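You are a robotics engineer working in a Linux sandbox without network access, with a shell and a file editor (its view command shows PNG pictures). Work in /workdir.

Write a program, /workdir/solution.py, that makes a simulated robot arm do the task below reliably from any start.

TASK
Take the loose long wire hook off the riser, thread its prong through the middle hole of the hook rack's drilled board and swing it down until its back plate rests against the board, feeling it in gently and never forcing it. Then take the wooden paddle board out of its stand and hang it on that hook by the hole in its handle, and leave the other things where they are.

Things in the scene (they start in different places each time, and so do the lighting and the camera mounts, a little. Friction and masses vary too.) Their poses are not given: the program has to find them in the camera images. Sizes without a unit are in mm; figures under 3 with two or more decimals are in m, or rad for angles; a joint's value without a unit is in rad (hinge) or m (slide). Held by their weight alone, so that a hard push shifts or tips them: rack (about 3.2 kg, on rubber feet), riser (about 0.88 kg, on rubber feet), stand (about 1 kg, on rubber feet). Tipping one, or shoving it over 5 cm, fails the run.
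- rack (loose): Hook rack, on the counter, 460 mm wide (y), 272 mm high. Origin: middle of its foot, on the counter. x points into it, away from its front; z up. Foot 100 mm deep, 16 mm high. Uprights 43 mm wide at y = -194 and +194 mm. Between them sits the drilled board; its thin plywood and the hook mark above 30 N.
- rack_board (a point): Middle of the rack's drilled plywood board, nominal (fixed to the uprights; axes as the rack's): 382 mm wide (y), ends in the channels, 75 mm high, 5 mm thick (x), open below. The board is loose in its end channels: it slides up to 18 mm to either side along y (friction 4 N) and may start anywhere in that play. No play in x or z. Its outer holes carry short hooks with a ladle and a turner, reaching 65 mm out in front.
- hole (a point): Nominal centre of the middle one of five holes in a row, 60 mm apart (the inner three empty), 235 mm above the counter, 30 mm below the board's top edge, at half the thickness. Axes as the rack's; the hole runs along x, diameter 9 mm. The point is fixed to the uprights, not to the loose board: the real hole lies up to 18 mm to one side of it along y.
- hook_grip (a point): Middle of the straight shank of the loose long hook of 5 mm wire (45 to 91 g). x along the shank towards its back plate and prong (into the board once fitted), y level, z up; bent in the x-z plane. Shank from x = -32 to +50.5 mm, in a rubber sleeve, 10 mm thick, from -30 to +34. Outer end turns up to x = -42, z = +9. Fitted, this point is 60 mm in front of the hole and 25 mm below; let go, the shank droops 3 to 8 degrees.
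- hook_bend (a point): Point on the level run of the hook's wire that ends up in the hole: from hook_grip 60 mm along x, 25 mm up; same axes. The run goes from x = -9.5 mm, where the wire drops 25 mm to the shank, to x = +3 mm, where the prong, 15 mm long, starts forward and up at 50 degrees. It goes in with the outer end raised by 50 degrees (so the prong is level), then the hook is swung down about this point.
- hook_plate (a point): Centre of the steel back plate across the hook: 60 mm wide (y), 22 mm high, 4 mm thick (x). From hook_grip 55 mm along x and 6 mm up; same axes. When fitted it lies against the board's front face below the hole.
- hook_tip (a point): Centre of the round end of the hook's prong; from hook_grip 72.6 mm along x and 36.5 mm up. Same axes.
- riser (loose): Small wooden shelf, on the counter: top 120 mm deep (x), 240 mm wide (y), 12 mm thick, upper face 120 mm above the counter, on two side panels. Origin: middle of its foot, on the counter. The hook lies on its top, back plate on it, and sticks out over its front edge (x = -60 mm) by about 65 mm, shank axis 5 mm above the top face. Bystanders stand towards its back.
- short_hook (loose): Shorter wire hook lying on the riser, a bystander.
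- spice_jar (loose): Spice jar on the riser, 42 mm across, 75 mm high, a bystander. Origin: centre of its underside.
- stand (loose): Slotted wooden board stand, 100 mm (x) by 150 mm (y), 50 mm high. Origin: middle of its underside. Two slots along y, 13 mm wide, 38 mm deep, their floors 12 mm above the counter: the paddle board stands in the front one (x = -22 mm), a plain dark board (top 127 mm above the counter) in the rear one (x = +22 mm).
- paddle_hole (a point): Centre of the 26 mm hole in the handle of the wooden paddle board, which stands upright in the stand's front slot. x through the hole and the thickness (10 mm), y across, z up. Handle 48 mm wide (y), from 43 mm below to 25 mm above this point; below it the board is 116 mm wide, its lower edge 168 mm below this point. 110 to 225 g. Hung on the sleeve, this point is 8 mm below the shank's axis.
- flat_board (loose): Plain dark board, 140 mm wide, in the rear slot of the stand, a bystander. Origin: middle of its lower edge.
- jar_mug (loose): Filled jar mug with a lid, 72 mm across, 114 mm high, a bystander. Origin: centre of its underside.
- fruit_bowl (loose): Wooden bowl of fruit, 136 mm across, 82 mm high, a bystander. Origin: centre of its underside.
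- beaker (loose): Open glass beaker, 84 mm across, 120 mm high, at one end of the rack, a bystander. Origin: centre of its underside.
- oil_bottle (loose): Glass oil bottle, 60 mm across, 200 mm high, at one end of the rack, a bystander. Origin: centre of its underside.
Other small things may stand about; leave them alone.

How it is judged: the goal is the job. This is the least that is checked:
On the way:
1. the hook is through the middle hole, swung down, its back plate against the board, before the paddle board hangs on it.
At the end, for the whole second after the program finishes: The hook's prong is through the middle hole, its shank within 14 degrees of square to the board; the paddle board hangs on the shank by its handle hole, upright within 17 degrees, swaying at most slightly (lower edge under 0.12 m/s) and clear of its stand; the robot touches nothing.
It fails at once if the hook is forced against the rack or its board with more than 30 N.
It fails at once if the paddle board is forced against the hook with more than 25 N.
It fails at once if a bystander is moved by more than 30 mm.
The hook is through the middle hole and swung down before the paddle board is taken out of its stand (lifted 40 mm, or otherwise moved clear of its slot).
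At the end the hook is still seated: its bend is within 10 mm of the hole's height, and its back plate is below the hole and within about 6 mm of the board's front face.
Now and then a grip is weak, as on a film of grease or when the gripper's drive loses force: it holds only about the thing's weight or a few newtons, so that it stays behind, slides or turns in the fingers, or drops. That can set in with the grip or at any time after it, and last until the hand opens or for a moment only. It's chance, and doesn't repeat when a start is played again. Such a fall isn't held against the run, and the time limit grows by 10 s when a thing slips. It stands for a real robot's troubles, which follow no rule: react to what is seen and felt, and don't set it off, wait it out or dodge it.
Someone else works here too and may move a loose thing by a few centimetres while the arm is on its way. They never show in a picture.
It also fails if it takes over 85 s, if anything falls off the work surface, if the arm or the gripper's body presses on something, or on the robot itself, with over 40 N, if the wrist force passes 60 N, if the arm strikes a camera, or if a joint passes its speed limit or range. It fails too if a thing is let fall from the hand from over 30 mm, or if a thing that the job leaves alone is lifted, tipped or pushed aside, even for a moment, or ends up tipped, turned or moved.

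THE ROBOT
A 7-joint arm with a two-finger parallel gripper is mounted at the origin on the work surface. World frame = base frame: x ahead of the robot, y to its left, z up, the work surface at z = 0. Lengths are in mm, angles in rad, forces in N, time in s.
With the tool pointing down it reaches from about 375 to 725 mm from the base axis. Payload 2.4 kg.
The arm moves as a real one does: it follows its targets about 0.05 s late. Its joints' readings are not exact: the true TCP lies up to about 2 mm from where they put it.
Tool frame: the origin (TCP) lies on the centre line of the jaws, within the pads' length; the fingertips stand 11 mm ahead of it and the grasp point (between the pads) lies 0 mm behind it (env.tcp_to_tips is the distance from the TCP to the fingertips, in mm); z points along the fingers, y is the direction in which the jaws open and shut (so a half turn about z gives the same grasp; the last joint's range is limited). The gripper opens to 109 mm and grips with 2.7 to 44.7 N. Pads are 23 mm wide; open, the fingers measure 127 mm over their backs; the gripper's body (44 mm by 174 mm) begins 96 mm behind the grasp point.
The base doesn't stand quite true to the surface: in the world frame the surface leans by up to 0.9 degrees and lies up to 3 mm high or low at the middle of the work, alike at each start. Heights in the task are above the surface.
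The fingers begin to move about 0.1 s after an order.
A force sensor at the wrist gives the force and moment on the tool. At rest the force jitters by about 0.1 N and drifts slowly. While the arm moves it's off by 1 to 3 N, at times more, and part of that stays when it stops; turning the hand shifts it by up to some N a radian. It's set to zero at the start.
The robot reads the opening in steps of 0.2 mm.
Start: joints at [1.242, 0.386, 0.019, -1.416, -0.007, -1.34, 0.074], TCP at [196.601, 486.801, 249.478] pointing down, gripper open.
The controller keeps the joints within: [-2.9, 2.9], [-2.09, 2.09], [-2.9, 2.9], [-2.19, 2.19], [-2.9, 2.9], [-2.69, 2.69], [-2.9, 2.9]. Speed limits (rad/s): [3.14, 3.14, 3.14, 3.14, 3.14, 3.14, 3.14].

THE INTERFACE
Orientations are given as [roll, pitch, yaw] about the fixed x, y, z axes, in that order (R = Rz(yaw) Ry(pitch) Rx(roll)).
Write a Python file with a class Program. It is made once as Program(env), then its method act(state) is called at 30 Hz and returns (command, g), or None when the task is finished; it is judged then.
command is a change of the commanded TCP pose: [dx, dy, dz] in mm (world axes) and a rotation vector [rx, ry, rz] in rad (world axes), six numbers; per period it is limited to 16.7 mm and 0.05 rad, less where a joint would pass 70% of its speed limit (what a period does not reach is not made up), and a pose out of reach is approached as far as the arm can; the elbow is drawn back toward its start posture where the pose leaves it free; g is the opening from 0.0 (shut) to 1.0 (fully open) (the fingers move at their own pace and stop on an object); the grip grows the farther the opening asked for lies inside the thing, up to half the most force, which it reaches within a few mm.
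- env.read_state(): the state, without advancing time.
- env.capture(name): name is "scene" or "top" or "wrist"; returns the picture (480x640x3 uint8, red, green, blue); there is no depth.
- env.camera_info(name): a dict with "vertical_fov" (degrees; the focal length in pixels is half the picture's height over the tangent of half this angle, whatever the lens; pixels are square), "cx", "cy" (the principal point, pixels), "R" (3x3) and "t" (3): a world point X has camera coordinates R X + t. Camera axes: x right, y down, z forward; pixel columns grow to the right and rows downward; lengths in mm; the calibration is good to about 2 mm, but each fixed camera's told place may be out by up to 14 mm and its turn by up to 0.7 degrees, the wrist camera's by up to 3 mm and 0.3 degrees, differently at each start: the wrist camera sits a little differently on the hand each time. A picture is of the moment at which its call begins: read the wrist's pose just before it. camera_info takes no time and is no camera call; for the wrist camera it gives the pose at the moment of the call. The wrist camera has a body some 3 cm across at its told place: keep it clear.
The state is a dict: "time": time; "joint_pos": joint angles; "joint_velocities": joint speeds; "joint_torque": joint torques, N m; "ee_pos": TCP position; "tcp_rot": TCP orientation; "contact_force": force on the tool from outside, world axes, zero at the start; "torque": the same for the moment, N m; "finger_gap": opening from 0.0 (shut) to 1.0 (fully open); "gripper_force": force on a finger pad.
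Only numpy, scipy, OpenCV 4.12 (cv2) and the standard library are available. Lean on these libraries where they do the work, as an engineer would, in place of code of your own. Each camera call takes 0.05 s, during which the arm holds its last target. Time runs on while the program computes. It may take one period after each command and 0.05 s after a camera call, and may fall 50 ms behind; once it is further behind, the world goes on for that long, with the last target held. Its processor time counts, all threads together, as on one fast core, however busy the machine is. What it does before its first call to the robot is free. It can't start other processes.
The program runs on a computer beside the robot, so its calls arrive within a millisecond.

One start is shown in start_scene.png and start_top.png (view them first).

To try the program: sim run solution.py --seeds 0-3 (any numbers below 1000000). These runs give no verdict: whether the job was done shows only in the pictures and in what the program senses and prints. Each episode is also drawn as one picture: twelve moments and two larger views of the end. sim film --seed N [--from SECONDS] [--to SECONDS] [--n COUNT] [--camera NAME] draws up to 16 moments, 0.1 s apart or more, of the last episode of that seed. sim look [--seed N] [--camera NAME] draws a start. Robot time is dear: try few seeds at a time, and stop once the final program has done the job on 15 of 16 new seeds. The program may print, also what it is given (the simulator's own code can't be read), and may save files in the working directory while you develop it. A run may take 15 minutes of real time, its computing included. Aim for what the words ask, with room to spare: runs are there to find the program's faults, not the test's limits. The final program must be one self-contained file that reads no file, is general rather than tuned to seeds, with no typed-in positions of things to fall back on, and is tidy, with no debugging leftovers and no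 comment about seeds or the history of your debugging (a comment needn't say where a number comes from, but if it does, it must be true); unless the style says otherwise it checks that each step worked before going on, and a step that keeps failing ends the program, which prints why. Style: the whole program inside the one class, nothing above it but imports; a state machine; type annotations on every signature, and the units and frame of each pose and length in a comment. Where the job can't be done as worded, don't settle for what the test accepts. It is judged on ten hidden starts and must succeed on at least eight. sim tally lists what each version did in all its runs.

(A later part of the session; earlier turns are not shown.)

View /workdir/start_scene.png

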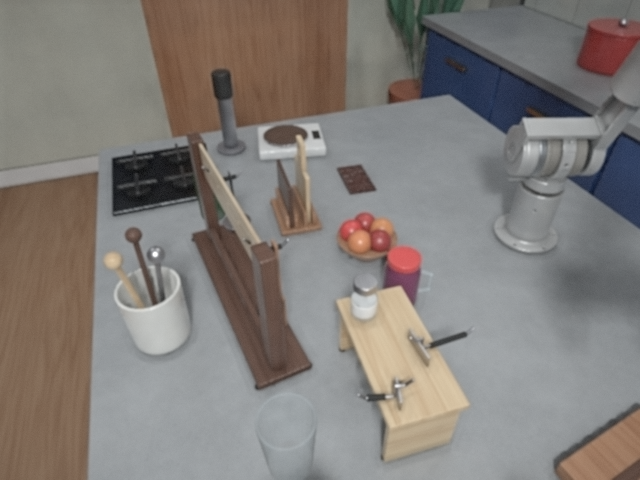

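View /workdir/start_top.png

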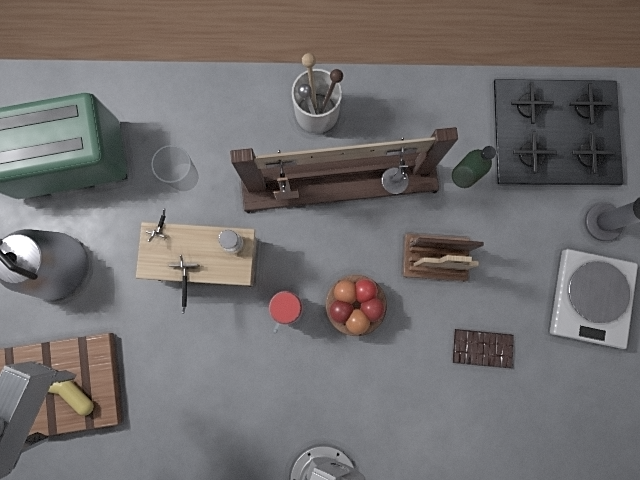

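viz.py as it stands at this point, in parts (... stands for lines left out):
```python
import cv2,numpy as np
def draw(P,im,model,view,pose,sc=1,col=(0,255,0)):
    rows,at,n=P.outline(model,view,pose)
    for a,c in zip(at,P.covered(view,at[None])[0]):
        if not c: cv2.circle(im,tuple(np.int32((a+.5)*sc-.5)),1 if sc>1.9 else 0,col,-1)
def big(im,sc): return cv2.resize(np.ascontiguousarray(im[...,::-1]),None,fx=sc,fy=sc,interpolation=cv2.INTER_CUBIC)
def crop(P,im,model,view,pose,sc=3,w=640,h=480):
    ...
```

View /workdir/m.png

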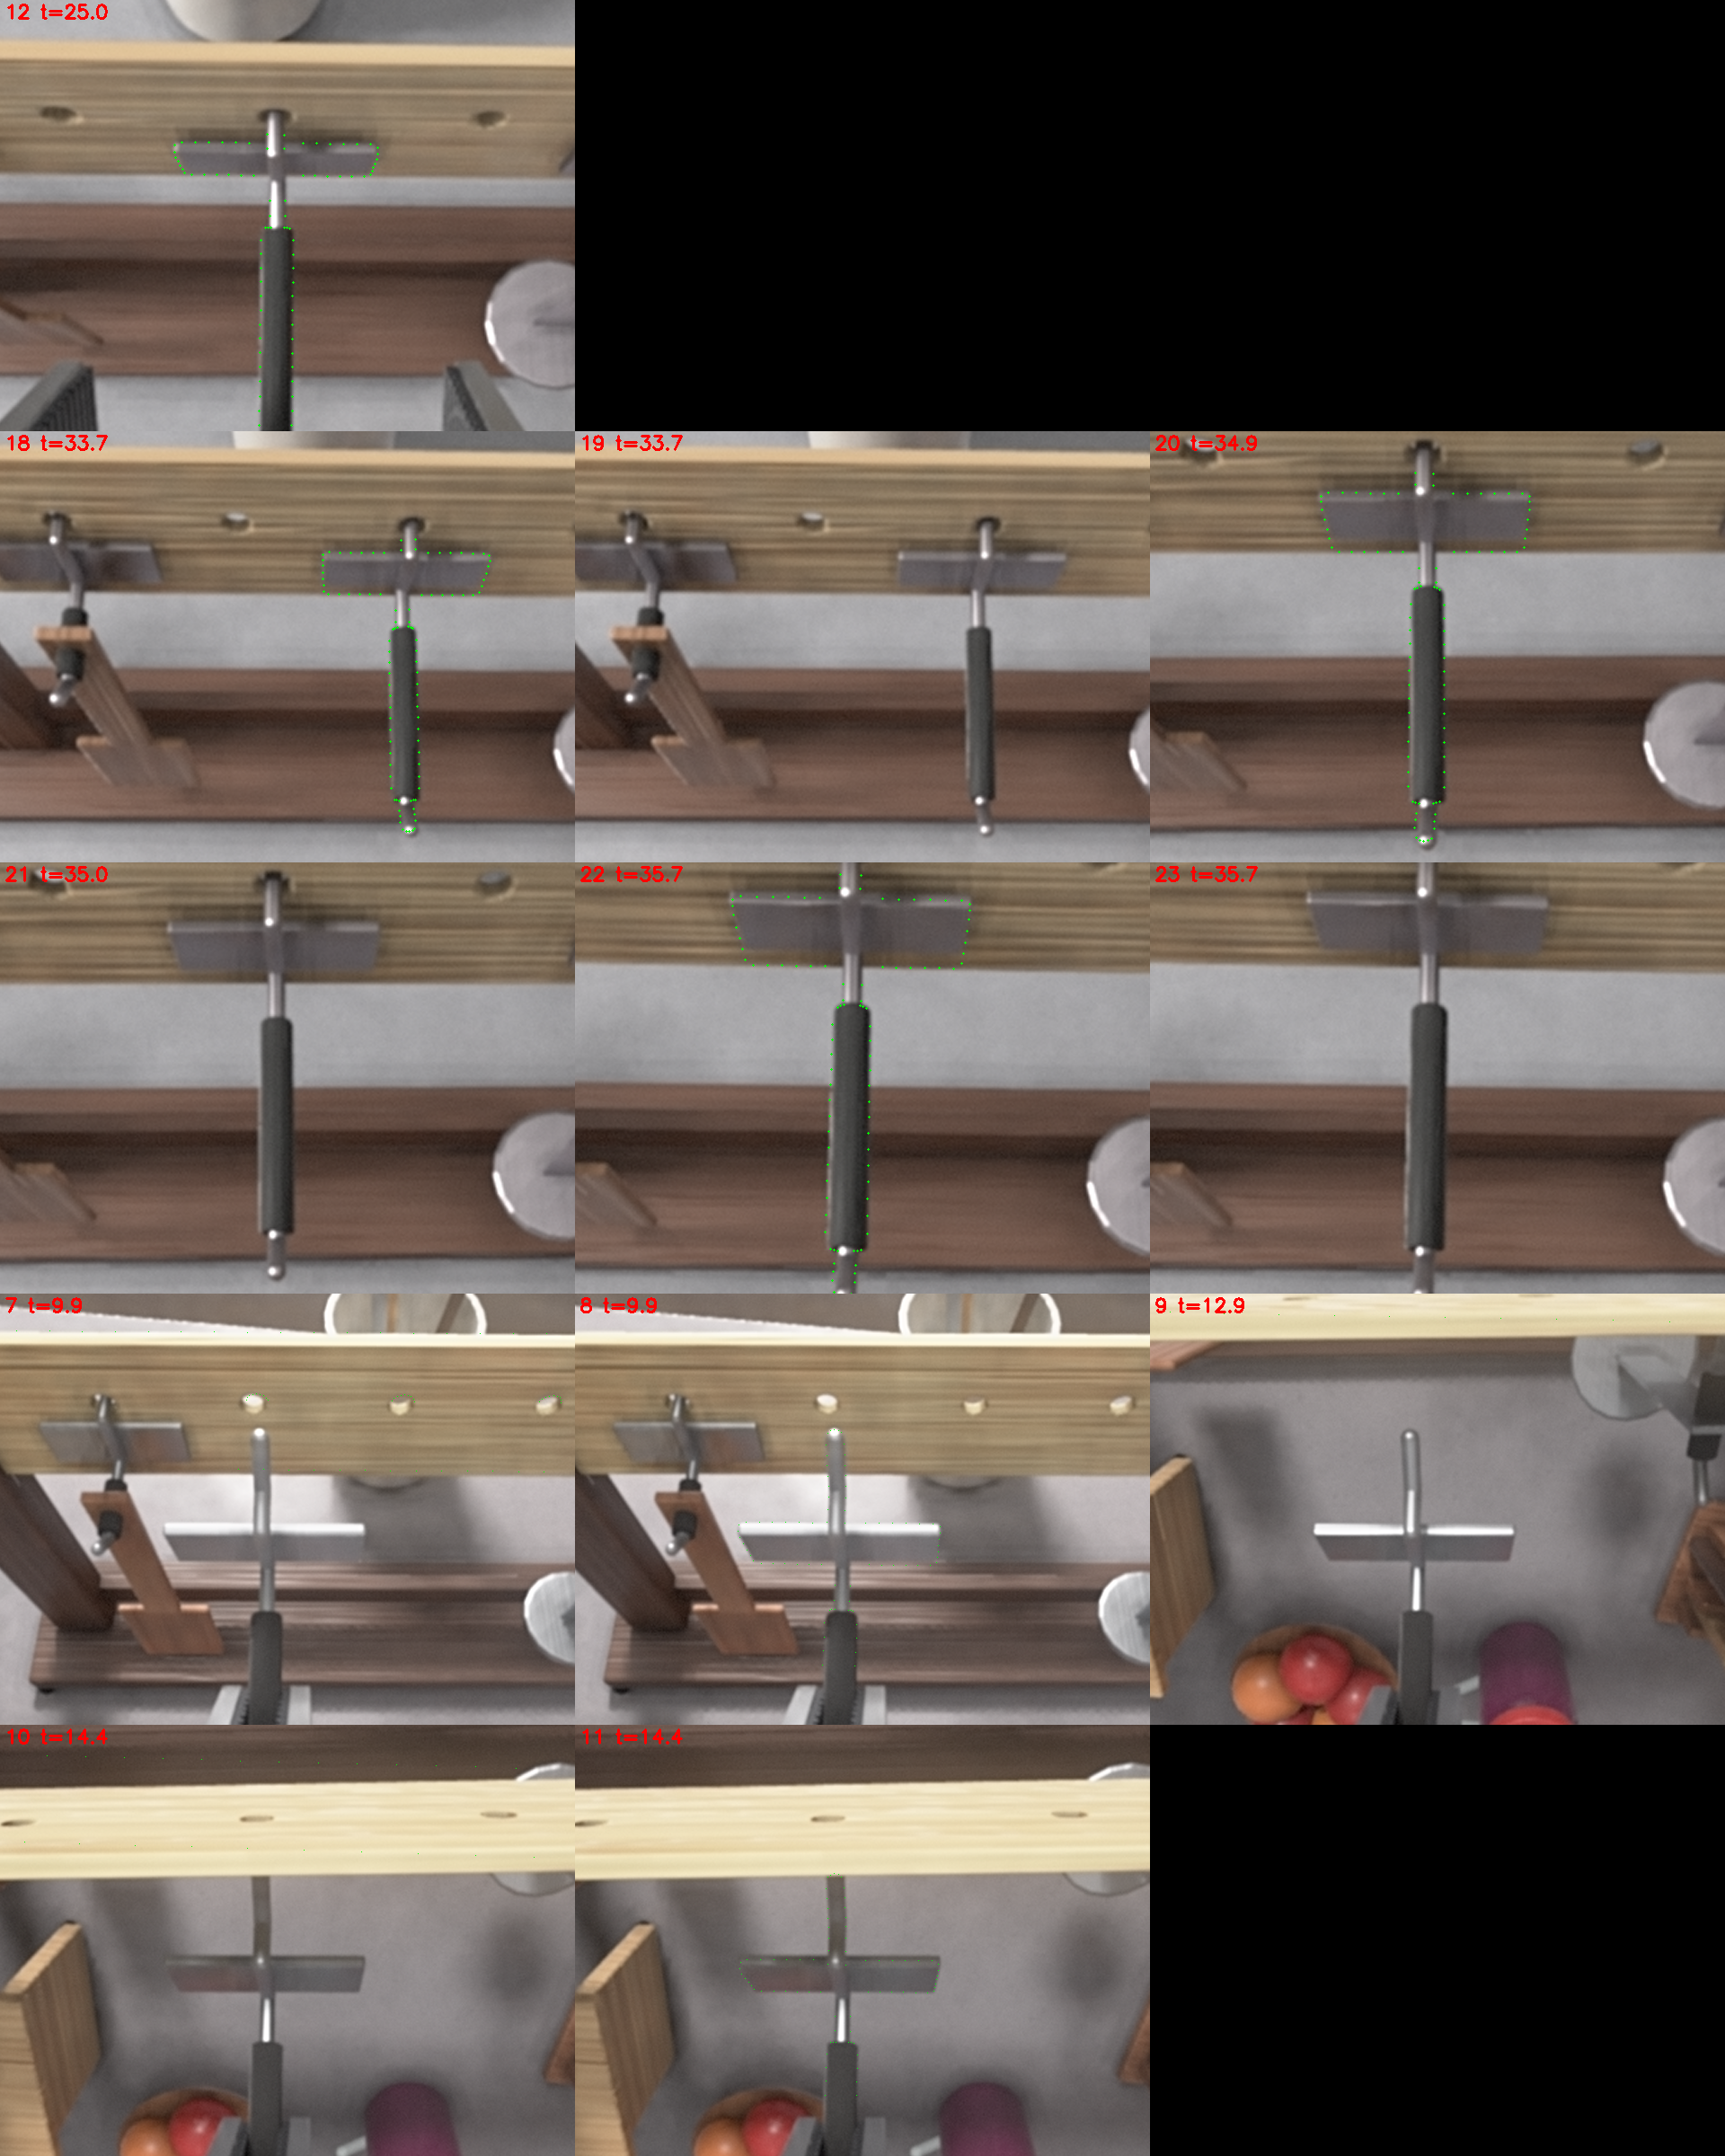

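```bash
cd /workdir; python3 - <<'E'
import re
s=open('src/c_vision.py').read()
def between(s,a,b,new):
    i=s.index(a);j=s.index(b,i);return s[:i]+new+s[j:]
s=between(s,"    def fitted_hook_model","    def rack_model",'''    def fitted_hook_model(self, eye: np.ndarray) -> np.ndarray:
        """The hook without what is in the board, or runs along the board's lower edge."""
        rows = self.hook_model(eye)
        return rows[(rows[:, 0] < 57.1) & ~((rows[:, 2] == -5) & (abs(rows[:, 4]) == 1))]

    def board_model(self, eye: np.ndarray) -> np.ndarray:
        edges = self.box(eye, (-2.5, -165, -45), (2.5, 165, 30), 9, self.LIGHT_WOOD)
        parts = [edges[(abs(edges[:, 1]) < 164) & ((edges[:, 2] > 0) | (abs(edges[:, 1]) < 85))]]
        if abs(eye[0]) > 0.2 * eye[2]:
            # Only a hole's upper rim is sharp from above: the lower one joins its lit wall.
            parts += [self.arc((np.sign(eye[0]) * 2.5, y, 0), (0, 1, 0), (0, 0, 1), 4.5,
                               (-5, 10, 25, 50, 90, 130, 155, 170, 185), self.ANY, 1.5)
                      for y in (-60, 0, 60)]
        return np.vstack(parts)

''')
s=between(s,"    def paddle_model","    def finger_model",'''    def paddle_model(self, eye: np.ndarray) -> np.ndarray:
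        """The top of the handle, the ends of the shoulders and, unless edge-on, the sides."""
        parts = []
        for s in (-1, 1):
            kind = self.ANY if s * eye[0] > 5 else self.LIGHT_WOOD
            parts += [self.line((5 * s, -23, 25), (5 * s, 23, 25), (s, 0, 0), 12, kind),
                      self.line((-4.5, 24 * s, 25), (4.5, 24 * s, 25), (0, s, 0), 8, self.LIGHT_WOOD, 1.5),
                      self.line((-4, 58 * s, -43), (4, 58 * s, -43), (0, s, 0), 4, self.LIGHT_WOOD),
                      self.line((5, 40 * s, -43), (5, 56 * s, -43), (1, 0, 0), 4, self.LIGHT_WOOD)]
            if eye[0] < -0.3 * eye[2]:
                for y, top, bottom in ((24, 22, -25), (58, -46, -110)):
                    x = 5 if s * eye[1] > y else -5
                    parts.append(self.line((x, y * s, top), (x, y * s, bottom), (0, s, 0), 6, self.LIGHT_WOOD))
        return np.vstack(parts)

''')
s=s.replace("hidden = np.ones(picture.shape[:2], np.uint8)\n        hidden[4:-4, 4:-4] = 0\n","hidden = np.zeros(picture.shape[:2], np.uint8)\n").replace("            hidden[-50:] = 1\n","").replace("cv2.convexHull(outline), 1)\n","cv2.convexHull(outline), 1)\n            hidden[-35:] = 2\n")
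s=between(s,"    @staticmethod\n    def covered","    @staticmethod\n    def contrast",'''    def covered(self, view: View, pose: np.ndarray, rows: np.ndarray, at: np.ndarray) -> np.ndarray:
        """Which of the pixels at[trial, sample] are off the picture or behind the gripper."""
        cover = cv2.remap(view.hidden, at.astype(np.float32), None, cv2.INTER_NEAREST, borderValue=2)
        before_fingers = self.place(np.linalg.inv(view.tool) @ pose, rows[:, :3])[:, 0] > 12
        return cover > before_fingers

''')
s=s.replace("return view._replace(proj=view.proj @ view.tool,\n","return view._replace(proj=view.proj @ view.tool, tool=np.eye(4),\n")
s=between(s,"    def search","    def match",'''    def search(self, model: Model, view: View, pose: np.ndarray, reach: Sequence[float],
               step: Sequence[float], keep: int = 1) -> list[tuple[np.ndarray, float]]:
        """The best distinct poses, with scores, on a grid of twists (+-reach, by step) about a pose."""
        axes = [np.arange(-round(r / s), round(r / s) + 1) for r, s in zip(reach, step)]
        grid = np.stack(np.meshgrid(*axes), -1).reshape(-1, 6)
        poses = pose @ self.shift(grid * step)
        rows, _, normal = self.outline(model, view, pose)
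        rows, normal, scores = rows[::2], normal[::2], []
        for chunk in np.array_split(poses, len(poses) // 2000 + 1):
            at = self.project(np.float32(view.proj @ chunk), np.float32(rows[:, :3]))
            strength = np.clip(self.contrast(view, at, 3 * normal, rows[:, 9:12]), -0.1, 0.35)
            strength[self.covered(view, pose, rows, at)] = 0.08
            scores.append(strength @ rows[:, 12] / rows[:, 12].sum())
        scores, best = np.concatenate(scores), []
        for _ in range(keep):
            k = scores.argmax()
            best.append((poses[k], float(scores[k])))
            scores[abs(grid - grid[k]).max(1) <= 1] = -1
        return best

''')
s=s.replace("seen = ~self.covered(view, at[None])[0]","seen = ~self.covered(view, pose, rows, at[None])[0]")
s=s.replace("best = (peaks * np.exp","best = (np.sqrt(np.maximum(peaks, 0)) * np.exp")
s=between(s,"    def fit(","    def support",'''    def fit(self, model: Model, views: Sequence[View], pose: np.ndarray, spread: Sequence[float],
            prior: Optional[np.ndarray] = None, pivot: Sequence[float] = (0, 0, 0)) -> np.ndarray:
        """Refine a pose on the edges in some pictures.

        spread is the standard deviation of the twist from the prior pose (by default the start),
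        which turns about a pivot (mm, the thing's frame).
        """
        centre, spread = self.pose(pivot), np.asarray(spread, float)
        prior = (pose if prior is None else prior) @ centre
        x = self.twist(prior, pose @ centre) / spread
        for reach in (7, 4, 2.5):
            found = [(view.proj @ prior, self.match(model, view, pose, reach)) for view in views]

            def residuals(dx: np.ndarray) -> np.ndarray:
                moved, out = self.shift((x + dx) * spread), [x + dx]
                for proj, (rows, normal, edge, _, strength) in found:
                    miss = ((self.project(proj @ moved, rows[:, :3] - pivot) - edge) * normal).sum(1)
                    robust = np.sign(miss) * np.sqrt(np.log1p((3 * miss / reach) ** 2))
                    out.append(robust * rows[:, 12] * np.clip(strength / 0.15, 0, 1))
                return np.concatenate(out)

            x = x + least_squares(residuals, np.zeros(6), method="lm", ftol=1e-3, x_scale=1.0).x
            pose = prior @ self.shift(x * spread) @ np.linalg.inv(centre)
        return pose

    def find(self, model: Model, view: View, pose: np.ndarray, reach: Sequence[float],
             step: Sequence[float], spread: Sequence[float]) -> tuple[np.ndarray, float]:
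        """Search about a pose, refine the best few finds and return the best with its support."""
        starts = [pose] + [start for start, _ in self.search(model, view, pose, reach, step, 4)]
        poses = [self.fit(model, [view], start, spread) for start in starts]
        return max(((found, self.support(model, view, found)) for found in poses), key=lambda f: f[1])

''')
s=s.replace('''        good = (abs(offset) <= 1.5) & (strength > 0.05)
        return float(rows[good, 12].sum() / max(rows[:, 12].sum(), 30))''','''        good = np.clip(2.25 - abs(offset), 0, 1) * np.clip((strength - 0.02) / 0.08, 0, 1)
        return float(good @ rows[:, 12] / max(rows[:, 12].sum(), 0.6 * model(view.eye)[:, 12].sum()))''')
open('src/c_vision.py','w').write(s)
v=open('viz.py').read().replace("P.covered(view,at[None])","P.covered(view,pose,rows,at[None])").replace("1 if sc>1.9 else 0","1 if sc>1.4 else 0");open('viz.py','w').write(v)
E
sh build.sh; cat > t3.py <<'E'
import pickle,sys,cv2,numpy as np,time
from solution import Program
from viz import *
np.set_printoptions(precision=2,suppress=True,linewidth=170);rng=np.random.default_rng(0)
P=Program.__new__(Program);O=[]
for key in sys.argv[2:]:
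    log,pics,fits,P.eye_error=pickle.load(open(f'd/r_{key}.pkl','rb'));print(key,P.eye_error)
    V=[P.make_view(*p) for p in pics];last={}
    for f in fits: last[f[0],f[1][-1]]=f
    board=[f for f in fits if f[0]=='board_model'][-1][2]
    for (name,k),f in last.items():
        inhand=np.linalg.norm(f[2][:2,3])<100;v=P.from_hand(V[k]) if inhand else V[k]
        mode=name[:4]+('H' if inhand else '')
        if mode=='fitt' and sys.argv[1]=='boar': mode='boar'; f=(0,0,board)
        if mode!=sys.argv[1]: continue
        m={'boar':P.rack_model,'padd':P.paddle_model,'hook':P.hook_model}[mode[:4]]
        R=[]
        for i in range(4):
            if inhand: R.append(P.find(m,v,f[2]@P.shift(rng.normal(size=6)*[2,0,2,0,.03,0]),(8,0,21,0,.2,0),(2,1,3,1,.05,1),(3,1,3,.02,.05,.02)))
            else:
                x=P.level(f[2]@P.shift(rng.normal(size=6)*[12,12,0,0,0,.04]));x[2,3]={'boar':235,'padd':180,'hook':125}[mode];tn=.12 if mode=='boar' else .25
                R.append(P.find(m,v,x,(54,54,0,0,0,tn),(3,3,1,1,1,tn/4),(20,20,4,.01,.01 if mode=='boar' else .03,.1)))
        A=np.array([ps(r[0]) for r in R]);print(k,np.median(A,0),np.ptp(A,axis=0),np.array([r[1] for r in R]))
        O.append(cv2.resize(crop(P,pics[k][1],m,v,R[0][0],1.5 if mode=='boar' else 2,720,400),None,fx=2/3,fy=2/3,interpolation=cv2.INTER_AREA))
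grid(O,4)
E
K="58303 348040 85191 79661 193409"; python3 t3.py boar $K; cp m.png a.png; python3 t3.py padd $K; cp m.png b.png;  python3 t3.py paddH $K;python3 t3.py hook $K; python3 t3.py hookH $K
```

View /workdir/a.png

```text
58303 [ 1.03 -1.77  3.09]
7 [670.6  -5.7 231.8   0.1  -0.9  -7. ] [0.1 0.1 0.2 0.1 0.1 0.1] [0.86 0.86 0.87 0.87]
9 [659.95 -25.15 238.85  -0.05  -0.3   -6.85] [ 7.3 60.6  2.8  0.1  0.3  0.2] [0.4  0.33 0.4  0.32]
10 [664.9  -24.4  232.55   0.     0.4   -6.85] [15.5 42.7  1.9  0.5  0.4  0.4] [0.41 0.41 0.34 0.41]
12 [670.05  -5.1  231.55   0.5    0.55  -6.65] [0.4 0.  0.8 0.2 0.1 0.1] [0.74 0.75 0.75 0.75]
19 [669.9   -5.05 230.9   -0.05   0.    -7.  ] [0.  0.1 0.1 0.1 0.1 0.1] [0.8  0.8  0.79 0.79]
21 [670.8  -5.9 232.    0.2  -0.8  -7. ] [1.1 0.2 0.9 0.3 1.5 0.8] [0.67 0.76 0.76 0.75]
23 [668.35  -4.75 234.1    0.25   0.45  -7.  ] [3.2 2.6 4.6 1.3 1.1 1.9] [0.53 0.53 0.42 0.55]
348040 [0.38 1.25 2.38]
7 [664.8   30.3  231.85   0.1   -0.1    5.8 ] [1.3 0.4 1.4 0.5 0.3 0.5] [0.8  0.78 0.78 0.79]
9 [662.5   44.15 233.65   0.2    0.5    5.95] [ 2.  19.4  0.1  0.1  0.   0.1] [0.45 0.46 0.46 0.46]
10 [666.85   0.35 232.75   0.1    0.4    6.  ] [ 12.5 119.5   0.2   0.2   0.1   0.1] [0.69 0.7  0.74 0.74]
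12 [664.4   31.65 232.55  -0.35   0.85   5.65] [0.4 1.5 1.2 0.5 0.1 0.3] [0.64 0.66 0.6  0.65]
85191 [ 1.26 -1.2   1.59]
7 [656.   -11.7  231.85   0.    -0.9   -6.3 ] [0.1 0.  0.2 0.  0.  0. ] [0.88 0.88 0.88 0.88]
9 [641.5  -30.7  237.3   -0.2   -0.05  -5.9 ] [ 6.  55.6  3.7  0.3  1.5  0.1] [0.4  0.42 0.39 0.34]
10 [658.    17.6  235.6    0.15   0.6   -6.  ] [ 11.9 118.3   1.8   0.3   0.2   0.1] [0.42 0.65 0.51 0.7 ]
12 [655.6  -11.3  232.7   -0.05  -0.1   -6.2 ] [0.1 0.1 0.4 0.1 0.2 0. ] [0.75 0.75 0.74 0.74]
18 [655.8 -11.6 233.5   0.1  -0.9  -6.1] [0.  0.  0.  0.  0.1 0. ] [0.91 0.91 0.91 0.91]
20 [655.85 -12.15 232.75   0.15  -0.85  -6.2 ] [0.7 0.4 0.9 0.3 0.2 0.2] [0.77 0.77 0.73 0.76]
22 [655.65 -12.15 233.1    0.45  -0.5   -6.  ] [1.1 0.3 1.3 0.5 0.2 0.3] [0.73 0.73 0.73 0.72]
79661 [-0.81 -0.94  3.27]
7 [637.25 -12.35 232.95   0.1   -1.3    0.7 ] [0.3 0.1 0.2 0.1 0.4 0.1] [0.83 0.85 0.85 0.85]
9 [625.1  -16.25 235.75  -0.1    0.55   1.  ] [ 0.8 28.2  6.   0.2  0.8  0.1] [0.45 0.38 0.44 0.43]
10 [635.85 -15.1  233.7   -0.1    0.55   0.8 ] [23.4 57.3  6.3  0.5  0.5  0.9] [0.57 0.36 0.4  0.58]
12 [636.8 -12.3 233.    0.1  -0.5   0.8] [0.1 0.  0.2 0.  0.  0. ] [0.72 0.71 0.73 0.72]
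18 [636.5 -12.3 232.2   0.   -0.9   0.6] [0.1 0.1 0.1 0.  0.1 0.1] [0.82 0.83 0.83 0.83]
20 [637.   -12.7  232.85   0.1   -0.9    0.6 ] [0.4 0.1 0.4 0.1 0.  0.1] [0.7  0.69 0.67 0.68]
22 [637.25 -13.1  232.9    0.1   -1.     0.5 ] [0.3 0.1 0.3 0.4 0.3 0.2] [0.66 0.67 0.64 0.64]
193409 [-1.02 -0.96 -0.46]
7 [680.3    6.25 231.85  -0.2   -0.5   -6.3 ] [0.1 0.1 0.2 0.  0.2 0. ] [0.91 0.91 0.92 0.9 ]
9 [678.05   0.9  237.95   0.    -0.25  -5.95] [15.1 56.5  9.2  0.1  1.6  0.2] [0.43 0.37 0.16 0.42]
10 [667.1   -0.4  234.25   0.05   0.65  -5.85] [10.  39.7  7.7  0.3  1.   0.1] [0.39 0.38 0.34 0.41]
12 [679.9   6.8 232.    0.1   0.   -5.9] [0.1 0.  0.2 0.1 0.1 0.1] [0.75 0.75 0.75 0.75]
19 [679.8    6.6  231.3   -0.1   -0.55  -6.1 ] [0.  0.  0.1 0.  0.1 0. ] [0.88 0.87 0.88 0.87]
21 [680.     6.25 232.3    0.1   -0.9   -6.1 ] [0.2 0.1 0.4 0.  0.1 0. ] [0.78 0.78 0.81 0.81]
23 [680.35   5.9  232.3    0.2   -0.5   -6.05] [0.1 0.  0.2 0.  0.  0.1] [0.73 0.72 0.73 0.72]
58303 [ 1.03 -1.77  3.09]
13 [475.4  286.6  179.     0.4    1.2    6.65] [0.  0.  0.  0.  0.  0.1] [0.92 0.92 0.92 0.92]
14 [475.45 285.9  178.1    0.2    1.25   5.9 ] [0.2 0.  0.2 0.  0.5 0.2] [0.87 0.86 0.87 0.85]
15 [475.9  285.5  177.7    0.     1.15   6.2 ] [0.6 0.6 4.2 0.1 0.4 0.1] [0.97 0.97 0.9  0.97]
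16 [475.7  285.5  177.8    0.     1.75   5.95] [0.7 0.8 8.4 0.2 0.4 0.4] [0.96 0.96 0.96 0.81]
25 [614.4    0.8  190.55   0.1   -0.9   -7.7 ] [0.2 0.  0.3 0.1 0.4 0.4] [0.99 0.99 0.99 0.99]
348040 [0.38 1.25 2.38]
13 [ 465.2  -255.7   180.15   -0.2     0.05   -2.6 ] [0.1 0.3 1.1 0.3 0.1 0.3] [0.75 0.75 0.75 0.74]
14 [ 465.6  -251.6   180.65    0.      0.3    -2.5 ] [0.  0.  0.2 0.1 0.1 0.1] [0.8 0.8 0.8 0.8]
15 [ 465.2 -251.6  180.6    0.3    0.2   -2.5] [0.  0.  0.2 0.  0.  0. ] [0.82 0.82 0.82 0.82]
16 [ 465.2  -252.1   180.9     0.05    0.3    -2.7 ] [0.  0.  0.1 0.1 0.  0.1] [0.93 0.93 0.93 0.93]
85191 [ 1.26 -1.2   1.59]
13 [ 473.35 -276.15  184.45   -0.2    -0.55    0.45] [ 3.8  2.6 13.7  0.7  3.   2.5] [0.66 0.74 0.65 0.65]
14 [ 472.9  -277.    178.95    0.3     0.6    -1.6 ] [0.  0.  0.2 0.  0.1 0. ] [0.89 0.89 0.89 0.89]
15 [ 472.7  -277.7   180.05   -0.05    0.6    -1.7 ] [0.5 0.7 6.7 0.2 0.1 0.1] [0.95 0.91 0.95 0.95]
24 [597.9  -5.5 190.4  -0.2  -1.2  -6.2] [0.2 0.1 0.5 0.  0.  0. ] [1. 1. 1. 1.]
79661 [-0.81 -0.94  3.27]
13 [456.1  268.1  179.25   0.     0.6   -1.65] [0.  0.  0.4 0.  0.1 0.2] [0.96 0.97 0.97 0.97]
14 [455.8  267.8  177.45   0.2    0.9   -1.1 ] [0.1 0.  0.1 0.  0.  0. ] [0.92 0.92 0.92 0.92]
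15 [456.1 267.3 177.4  -0.1   1.1  -1.4] [0.1 0.  0.1 0.  0.1 0. ] [0.98 0.98 0.98 0.98]
193409 [-1.02 -0.96 -0.46]
13 [467.35 289.55 178.9    0.    -0.95  -1.1 ] [0.1 0.1 0.4 0.  0.1 0. ] [0.86 0.86 0.86 0.86]
14 [466.5 283.4 178.3   0.1   1.1  -1.2] [0.  0.  0.2 0.  0.  0. ] [0.89 0.9  0.9  0.89]
15 [466.5 283.5 177.6   0.2   1.3  -1.4] [0.  0.  0.2 0.1 0.  0.1] [0.88 0.88 0.88 0.88]
16 [466.6 283.1 178.1   0.    1.4  -1.3] [0. 0. 0. 0. 0. 0.] [0.98 0.96 0.96 0.96]
25 [621.5  11.4 190.2   0.   -1.2  -5.3] [0.  0.  0.1 0.1 0.  0. ] [1. 1. 1. 1.]
58303 [ 1.03 -1.77  3.09]
17 [   4.15   -0.1   -14.   -179.6   -30.55   -0.1 ] [0.1 0.  0.1 0.  0.2 0. ] [0.98 0.98 0.98 0.98]
18 [   4.1    -0.1   -14.   -179.7   -30.45    0.1 ] [0.  0.  0.  0.1 0.1 0.1] [0.98 0.98 0.97 0.98]
20 [   3.4    -0.5   -14.1  -178.55  -31.7    -0.2 ] [0.  0.  0.1 0.1 0.  0.1] [0.94 0.94 0.94 0.94]
22 [   3.9    -0.2   -14.2  -179.15  -30.95   -0.3 ] [0.2 0.4 0.3 1.3 0.2 0.3] [0.95 0.95 0.95 0.95]
24 [   3.75   -0.3   -14.05 -178.8   -30.9    -0.25] [0.1 0.  0.1 0.2 0.2 0.3] [0.96 0.95 0.97 0.95]
348040 [0.38 1.25 2.38]
85191 [ 1.26 -1.2   1.59]
16 [   4.2     0.    -11.9  -179.9   -30.75    0.2 ] [0.  0.1 0.1 0.2 0.1 0. ] [0.96 0.98 0.96 0.96]
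17 [   4.2    -0.3   -11.8  -179.05  -30.7     0.1 ] [0.  0.3 0.  0.8 0.1 0. ] [0.94 0.95 0.95 0.95]
19 [  4.    0.1 -12.  179.9 -31.2   0.3] [0.  0.  0.1 0.2 0.1 0.1] [0.99 0.99 0.99 0.99]
21 [  4.2   0.1 -11.9 180.  -30.6   0.1] [0.  0.  0.  0.1 0.1 0. ] [0.99 0.99 0.99 0.99]
23 [  3.95   0.   -11.95 179.95 -31.2    0.3 ] [  0.1   0.    0.1 360.    0.1   0.1] [1. 1. 1. 1.]
79661 [-0.81 -0.94  3.27]
16 [   5.5    -0.3   -13.75 -179.7   -31.      0.2 ] [0.  0.  0.1 0.2 0.1 0.1] [0.96 0.96 0.96 0.95]
17 [   5.3    -0.35  -13.8  -179.6   -31.45    0.1 ] [0.1 0.1 0.1 0.1 0.3 0. ] [0.96 0.98 0.97 0.97]
19 [  5.4   -0.2  -14.3  179.85 -31.8    0.3 ] [0.1 0.1 0.2 0.1 0.2 0. ] [0.93 0.93 0.94 0.94]
21 [  5.2   -0.2  -14.2  179.85 -32.2    0.2 ] [  0.1   0.1   0.1 360.    0.1   0. ] [0.95 0.93 0.93 0.93]
23 [  5.6  -0.1 -14.2 179.9 -31.2   0.2] [  0.8   0.1   0.4 359.9   1.9   0. ] [0.93 0.94 0.95 0.93]
193409 [-1.02 -0.96 -0.46]
17 [   5.5    -0.3   -14.65 -179.9   -30.85    0.2 ] [1.1 0.1 0.8 0.2 2.9 0.1] [0.94 0.94 0.94 0.94]
18 [   5.5    -0.25  -14.55 -179.95  -30.8     0.3 ] [0.  0.1 0.1 0.1 0.  0. ] [0.93 0.93 0.93 0.93]
20 [  5.8   -0.1  -14.6  179.7  -29.85   0.3 ] [0.9 0.1 0.6 0.3 2.2 0.2] [0.9  0.9  0.89 0.9 ]
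22 [  5.8   -0.1  -14.7  179.7  -29.95   0.3 ] [0.9 0.2 0.4 0.3 2.2 0.1] [0.91 0.91 0.91 0.91]
24 [  5.85  -0.1  -14.6  179.8  -29.9    0.3 ] [0.8 0.1 0.5 0.1 2.2 0. ] [0.92 0.92 0.92 0.92]
58303 [ 1.03 -1.77  3.09]
2 [ 418.4  -277.4   121.55    0.3    -0.95    1.3 ] [0.  0.  0.6 0.1 0.4 0.1] [0.91 0.91 0.92 0.91]
3 [ 418.7  -277.6   122.7     0.2    -2.05    1.  ] [0.1 0.1 1.1 0.1 1.1 0. ] [0.94 0.94 0.93 0.93]
4 [ 418.7  -278.1   122.8     0.05   -1.85    0.9 ] [0.  0.  0.4 0.1 0.4 0.1] [0.91 0.91 0.92 0.91]
348040 [0.38 1.25 2.38]
2 [391.9  280.85 122.95   0.3    0.2   -0.45] [0.2 0.2 1.2 0.3 1.1 0.3] [0.84 0.84 0.85 0.85]
3 [392.   280.5  123.35   0.2    1.2   -0.5 ] [0.  0.  0.5 0.1 0.2 0.1] [0.84 0.84 0.84 0.84]
4 [392.3  280.2  123.35   0.2    1.65  -0.55] [0.1 0.1 0.4 0.  1.2 0.2] [0.81 0.8  0.81 0.8 ]
85191 [ 1.26 -1.2   1.59]
2 [409.5  287.45 121.7   -0.05   1.35  -1.85] [0.2 0.2 1.2 0.3 0.7 0.1] [0.93 0.94 0.93 0.95]
3 [409.4  286.5  121.6   -0.15  -0.6   -2.1 ] [0.  0.  0.2 0.2 0.2 0.1] [0.94 0.95 0.95 0.94]
4 [409.6  286.2  121.6   -0.3   -0.65  -2.2 ] [0.  0.  0.5 0.1 0.5 0. ] [0.91 0.91 0.91 0.9 ]
79661 [-0.81 -0.94  3.27]
2 [ 404.6  -248.4   122.8     0.5     0.7     5.95] [0.2 0.  0.8 0.1 0.6 0.1] [0.9  0.9  0.89 0.89]
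3 [ 404.8  -248.7   123.65    0.35    0.6     5.8 ] [0.  0.  0.7 0.1 0.6 0. ] [0.89 0.9  0.9  0.89]
4 [ 404.9  -249.1   123.35    0.05   -1.65    5.6 ] [0.1 0.  0.2 0.2 0.4 0. ] [0.93 0.93 0.93 0.93]
193409 [-1.02 -0.96 -0.46]
2 [ 407.5  -275.3   124.35    0.55    0.55   12.2 ] [0.1 0.1 0.1 0.2 0.4 0. ] [0.91 0.91 0.91 0.91]
3 [ 407.6  -275.5   125.1     0.1     0.75   12.  ] [0.  0.1 0.5 0.1 1.  0. ] [0.92 0.92 0.92 0.92]
4 [ 407.7  -275.85  124.85    0.1     0.6    12.1 ] [0.  0.1 0.5 0.1 0.4 0. ] [0.91 0.91 0.91 0.91]
58303 [ 1.03 -1.77  3.09]
5 [  3.8    0.    -0.3  179.55 -28.2    0.4 ] [0.1 0.  0.2 0.1 0.3 0. ] [0.93 0.92 0.92 0.93]
6 [  3.8   -0.1   -0.25 179.85 -28.75   0.3 ] [0.4 0.1 0.9 0.1 1.3 0.1] [0.93 0.93 0.93 0.93]
8 [   1.1    -0.45    8.7  -179.65  -24.6     0.3 ] [ 5.   0.8 17.9  1.4  7.5  0.6] [0.81 0.86 0.86 0.8 ]
11 [   4.2    -0.2    -0.25 -179.7   -28.45    0.2 ] [0.3 0.1 0.6 0.3 0.8 0.1] [0.93 0.94 0.93 0.93]
348040 [0.38 1.25 2.38]
5 [  2.7    0.     1.55 179.4  -30.5    0.4 ] [0.1 0.  0.4 0.4 0.5 0.2] [0.92 0.92 0.91 0.92]
6 [  2.6   -0.1    1.8  179.5  -29.2    0.55] [0.2 0.  0.5 0.2 0.5 0.1] [0.99 0.99 0.99 0.99]
8 [  2.9   -0.35   1.55 178.8  -30.05   0.9 ] [0.  0.1 0.2 0.3 0.2 0.1] [0.89 0.89 0.89 0.89]
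11 [ -0.4   -0.4   11.55 179.8  -24.9    0.4 ] [0.  0.1 0.4 0.1 0.2 0.1] [0.87 0.86 0.86 0.86]
85191 [ 1.26 -1.2   1.59]
5 [  2.9    0.3    1.1  179.   -29.75   0.5 ] [0.1 0.  0.3 0.  0.3 0. ] [0.85 0.83 0.84 0.83]
6 [  2.5    0.1    1.85 179.5  -28.15   0.45] [0.4 0.2 0.9 0.3 1.2 0.1] [0.95 0.97 0.94 0.95]
8 [  2.7    0.4    2.35 179.85 -28.65   0.1 ] [0.7 0.1 1.3 0.2 1.5 0.3] [0.91 0.92 0.91 0.89]
11 [   3.2     0.      1.25 -179.1   -29.55    0.1 ] [0.  0.  0.2 0.  0.3 0. ] [0.85 0.85 0.85 0.85]
79661 [-0.81 -0.94  3.27]
5 [  3.4   -0.3    1.4  179.45 -28.35   0.6 ] [  0.2   0.4   0.8 359.4   0.8   0.6] [0.85 0.86 0.86 0.88]
6 [  3.4   -0.4    1.1  179.55 -27.8    0.65] [  0.2   0.2   0.6 359.6   0.7   0.3] [0.95 0.97 0.97 0.95]
8 [  3.2   -0.2    1.2   -0.05 -27.35   0.4 ] [  0.1   0.    0.1 360.    0.3   0. ] [0.88 0.89 0.9  0.88]
11 [   3.6    -0.2     1.   -179.05  -27.9     0.1 ] [0.6 0.1 3.2 0.6 0.5 0.2] [0.9  0.89 0.89 0.9 ]
193409 [-1.02 -0.96 -0.46]
5 [  2.9   -0.15   1.15 179.9  -29.55   0.15] [  0.3   0.1   0.6 360.    1.2   0.1] [0.88 0.88 0.86 0.88]
6 [  2.6  -0.3   1.7 179.9 -28.    0.4] [0.3 0.  0.5 0.1 0.8 0. ] [0.97 0.97 0.98 0.98]
8 [  3.1    0.05   0.9  179.85 -31.45  -0.1 ] [  0.9   0.2   3.4 359.9   0.8   0.1] [0.92 0.88 0.93 0.92]
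11 [   2.6    -0.3     2.45 -178.9   -28.1     0.  ] [0.3 0.  0.6 0.2 0.6 0. ] [0.92 0.92 0.93 0.92]
```

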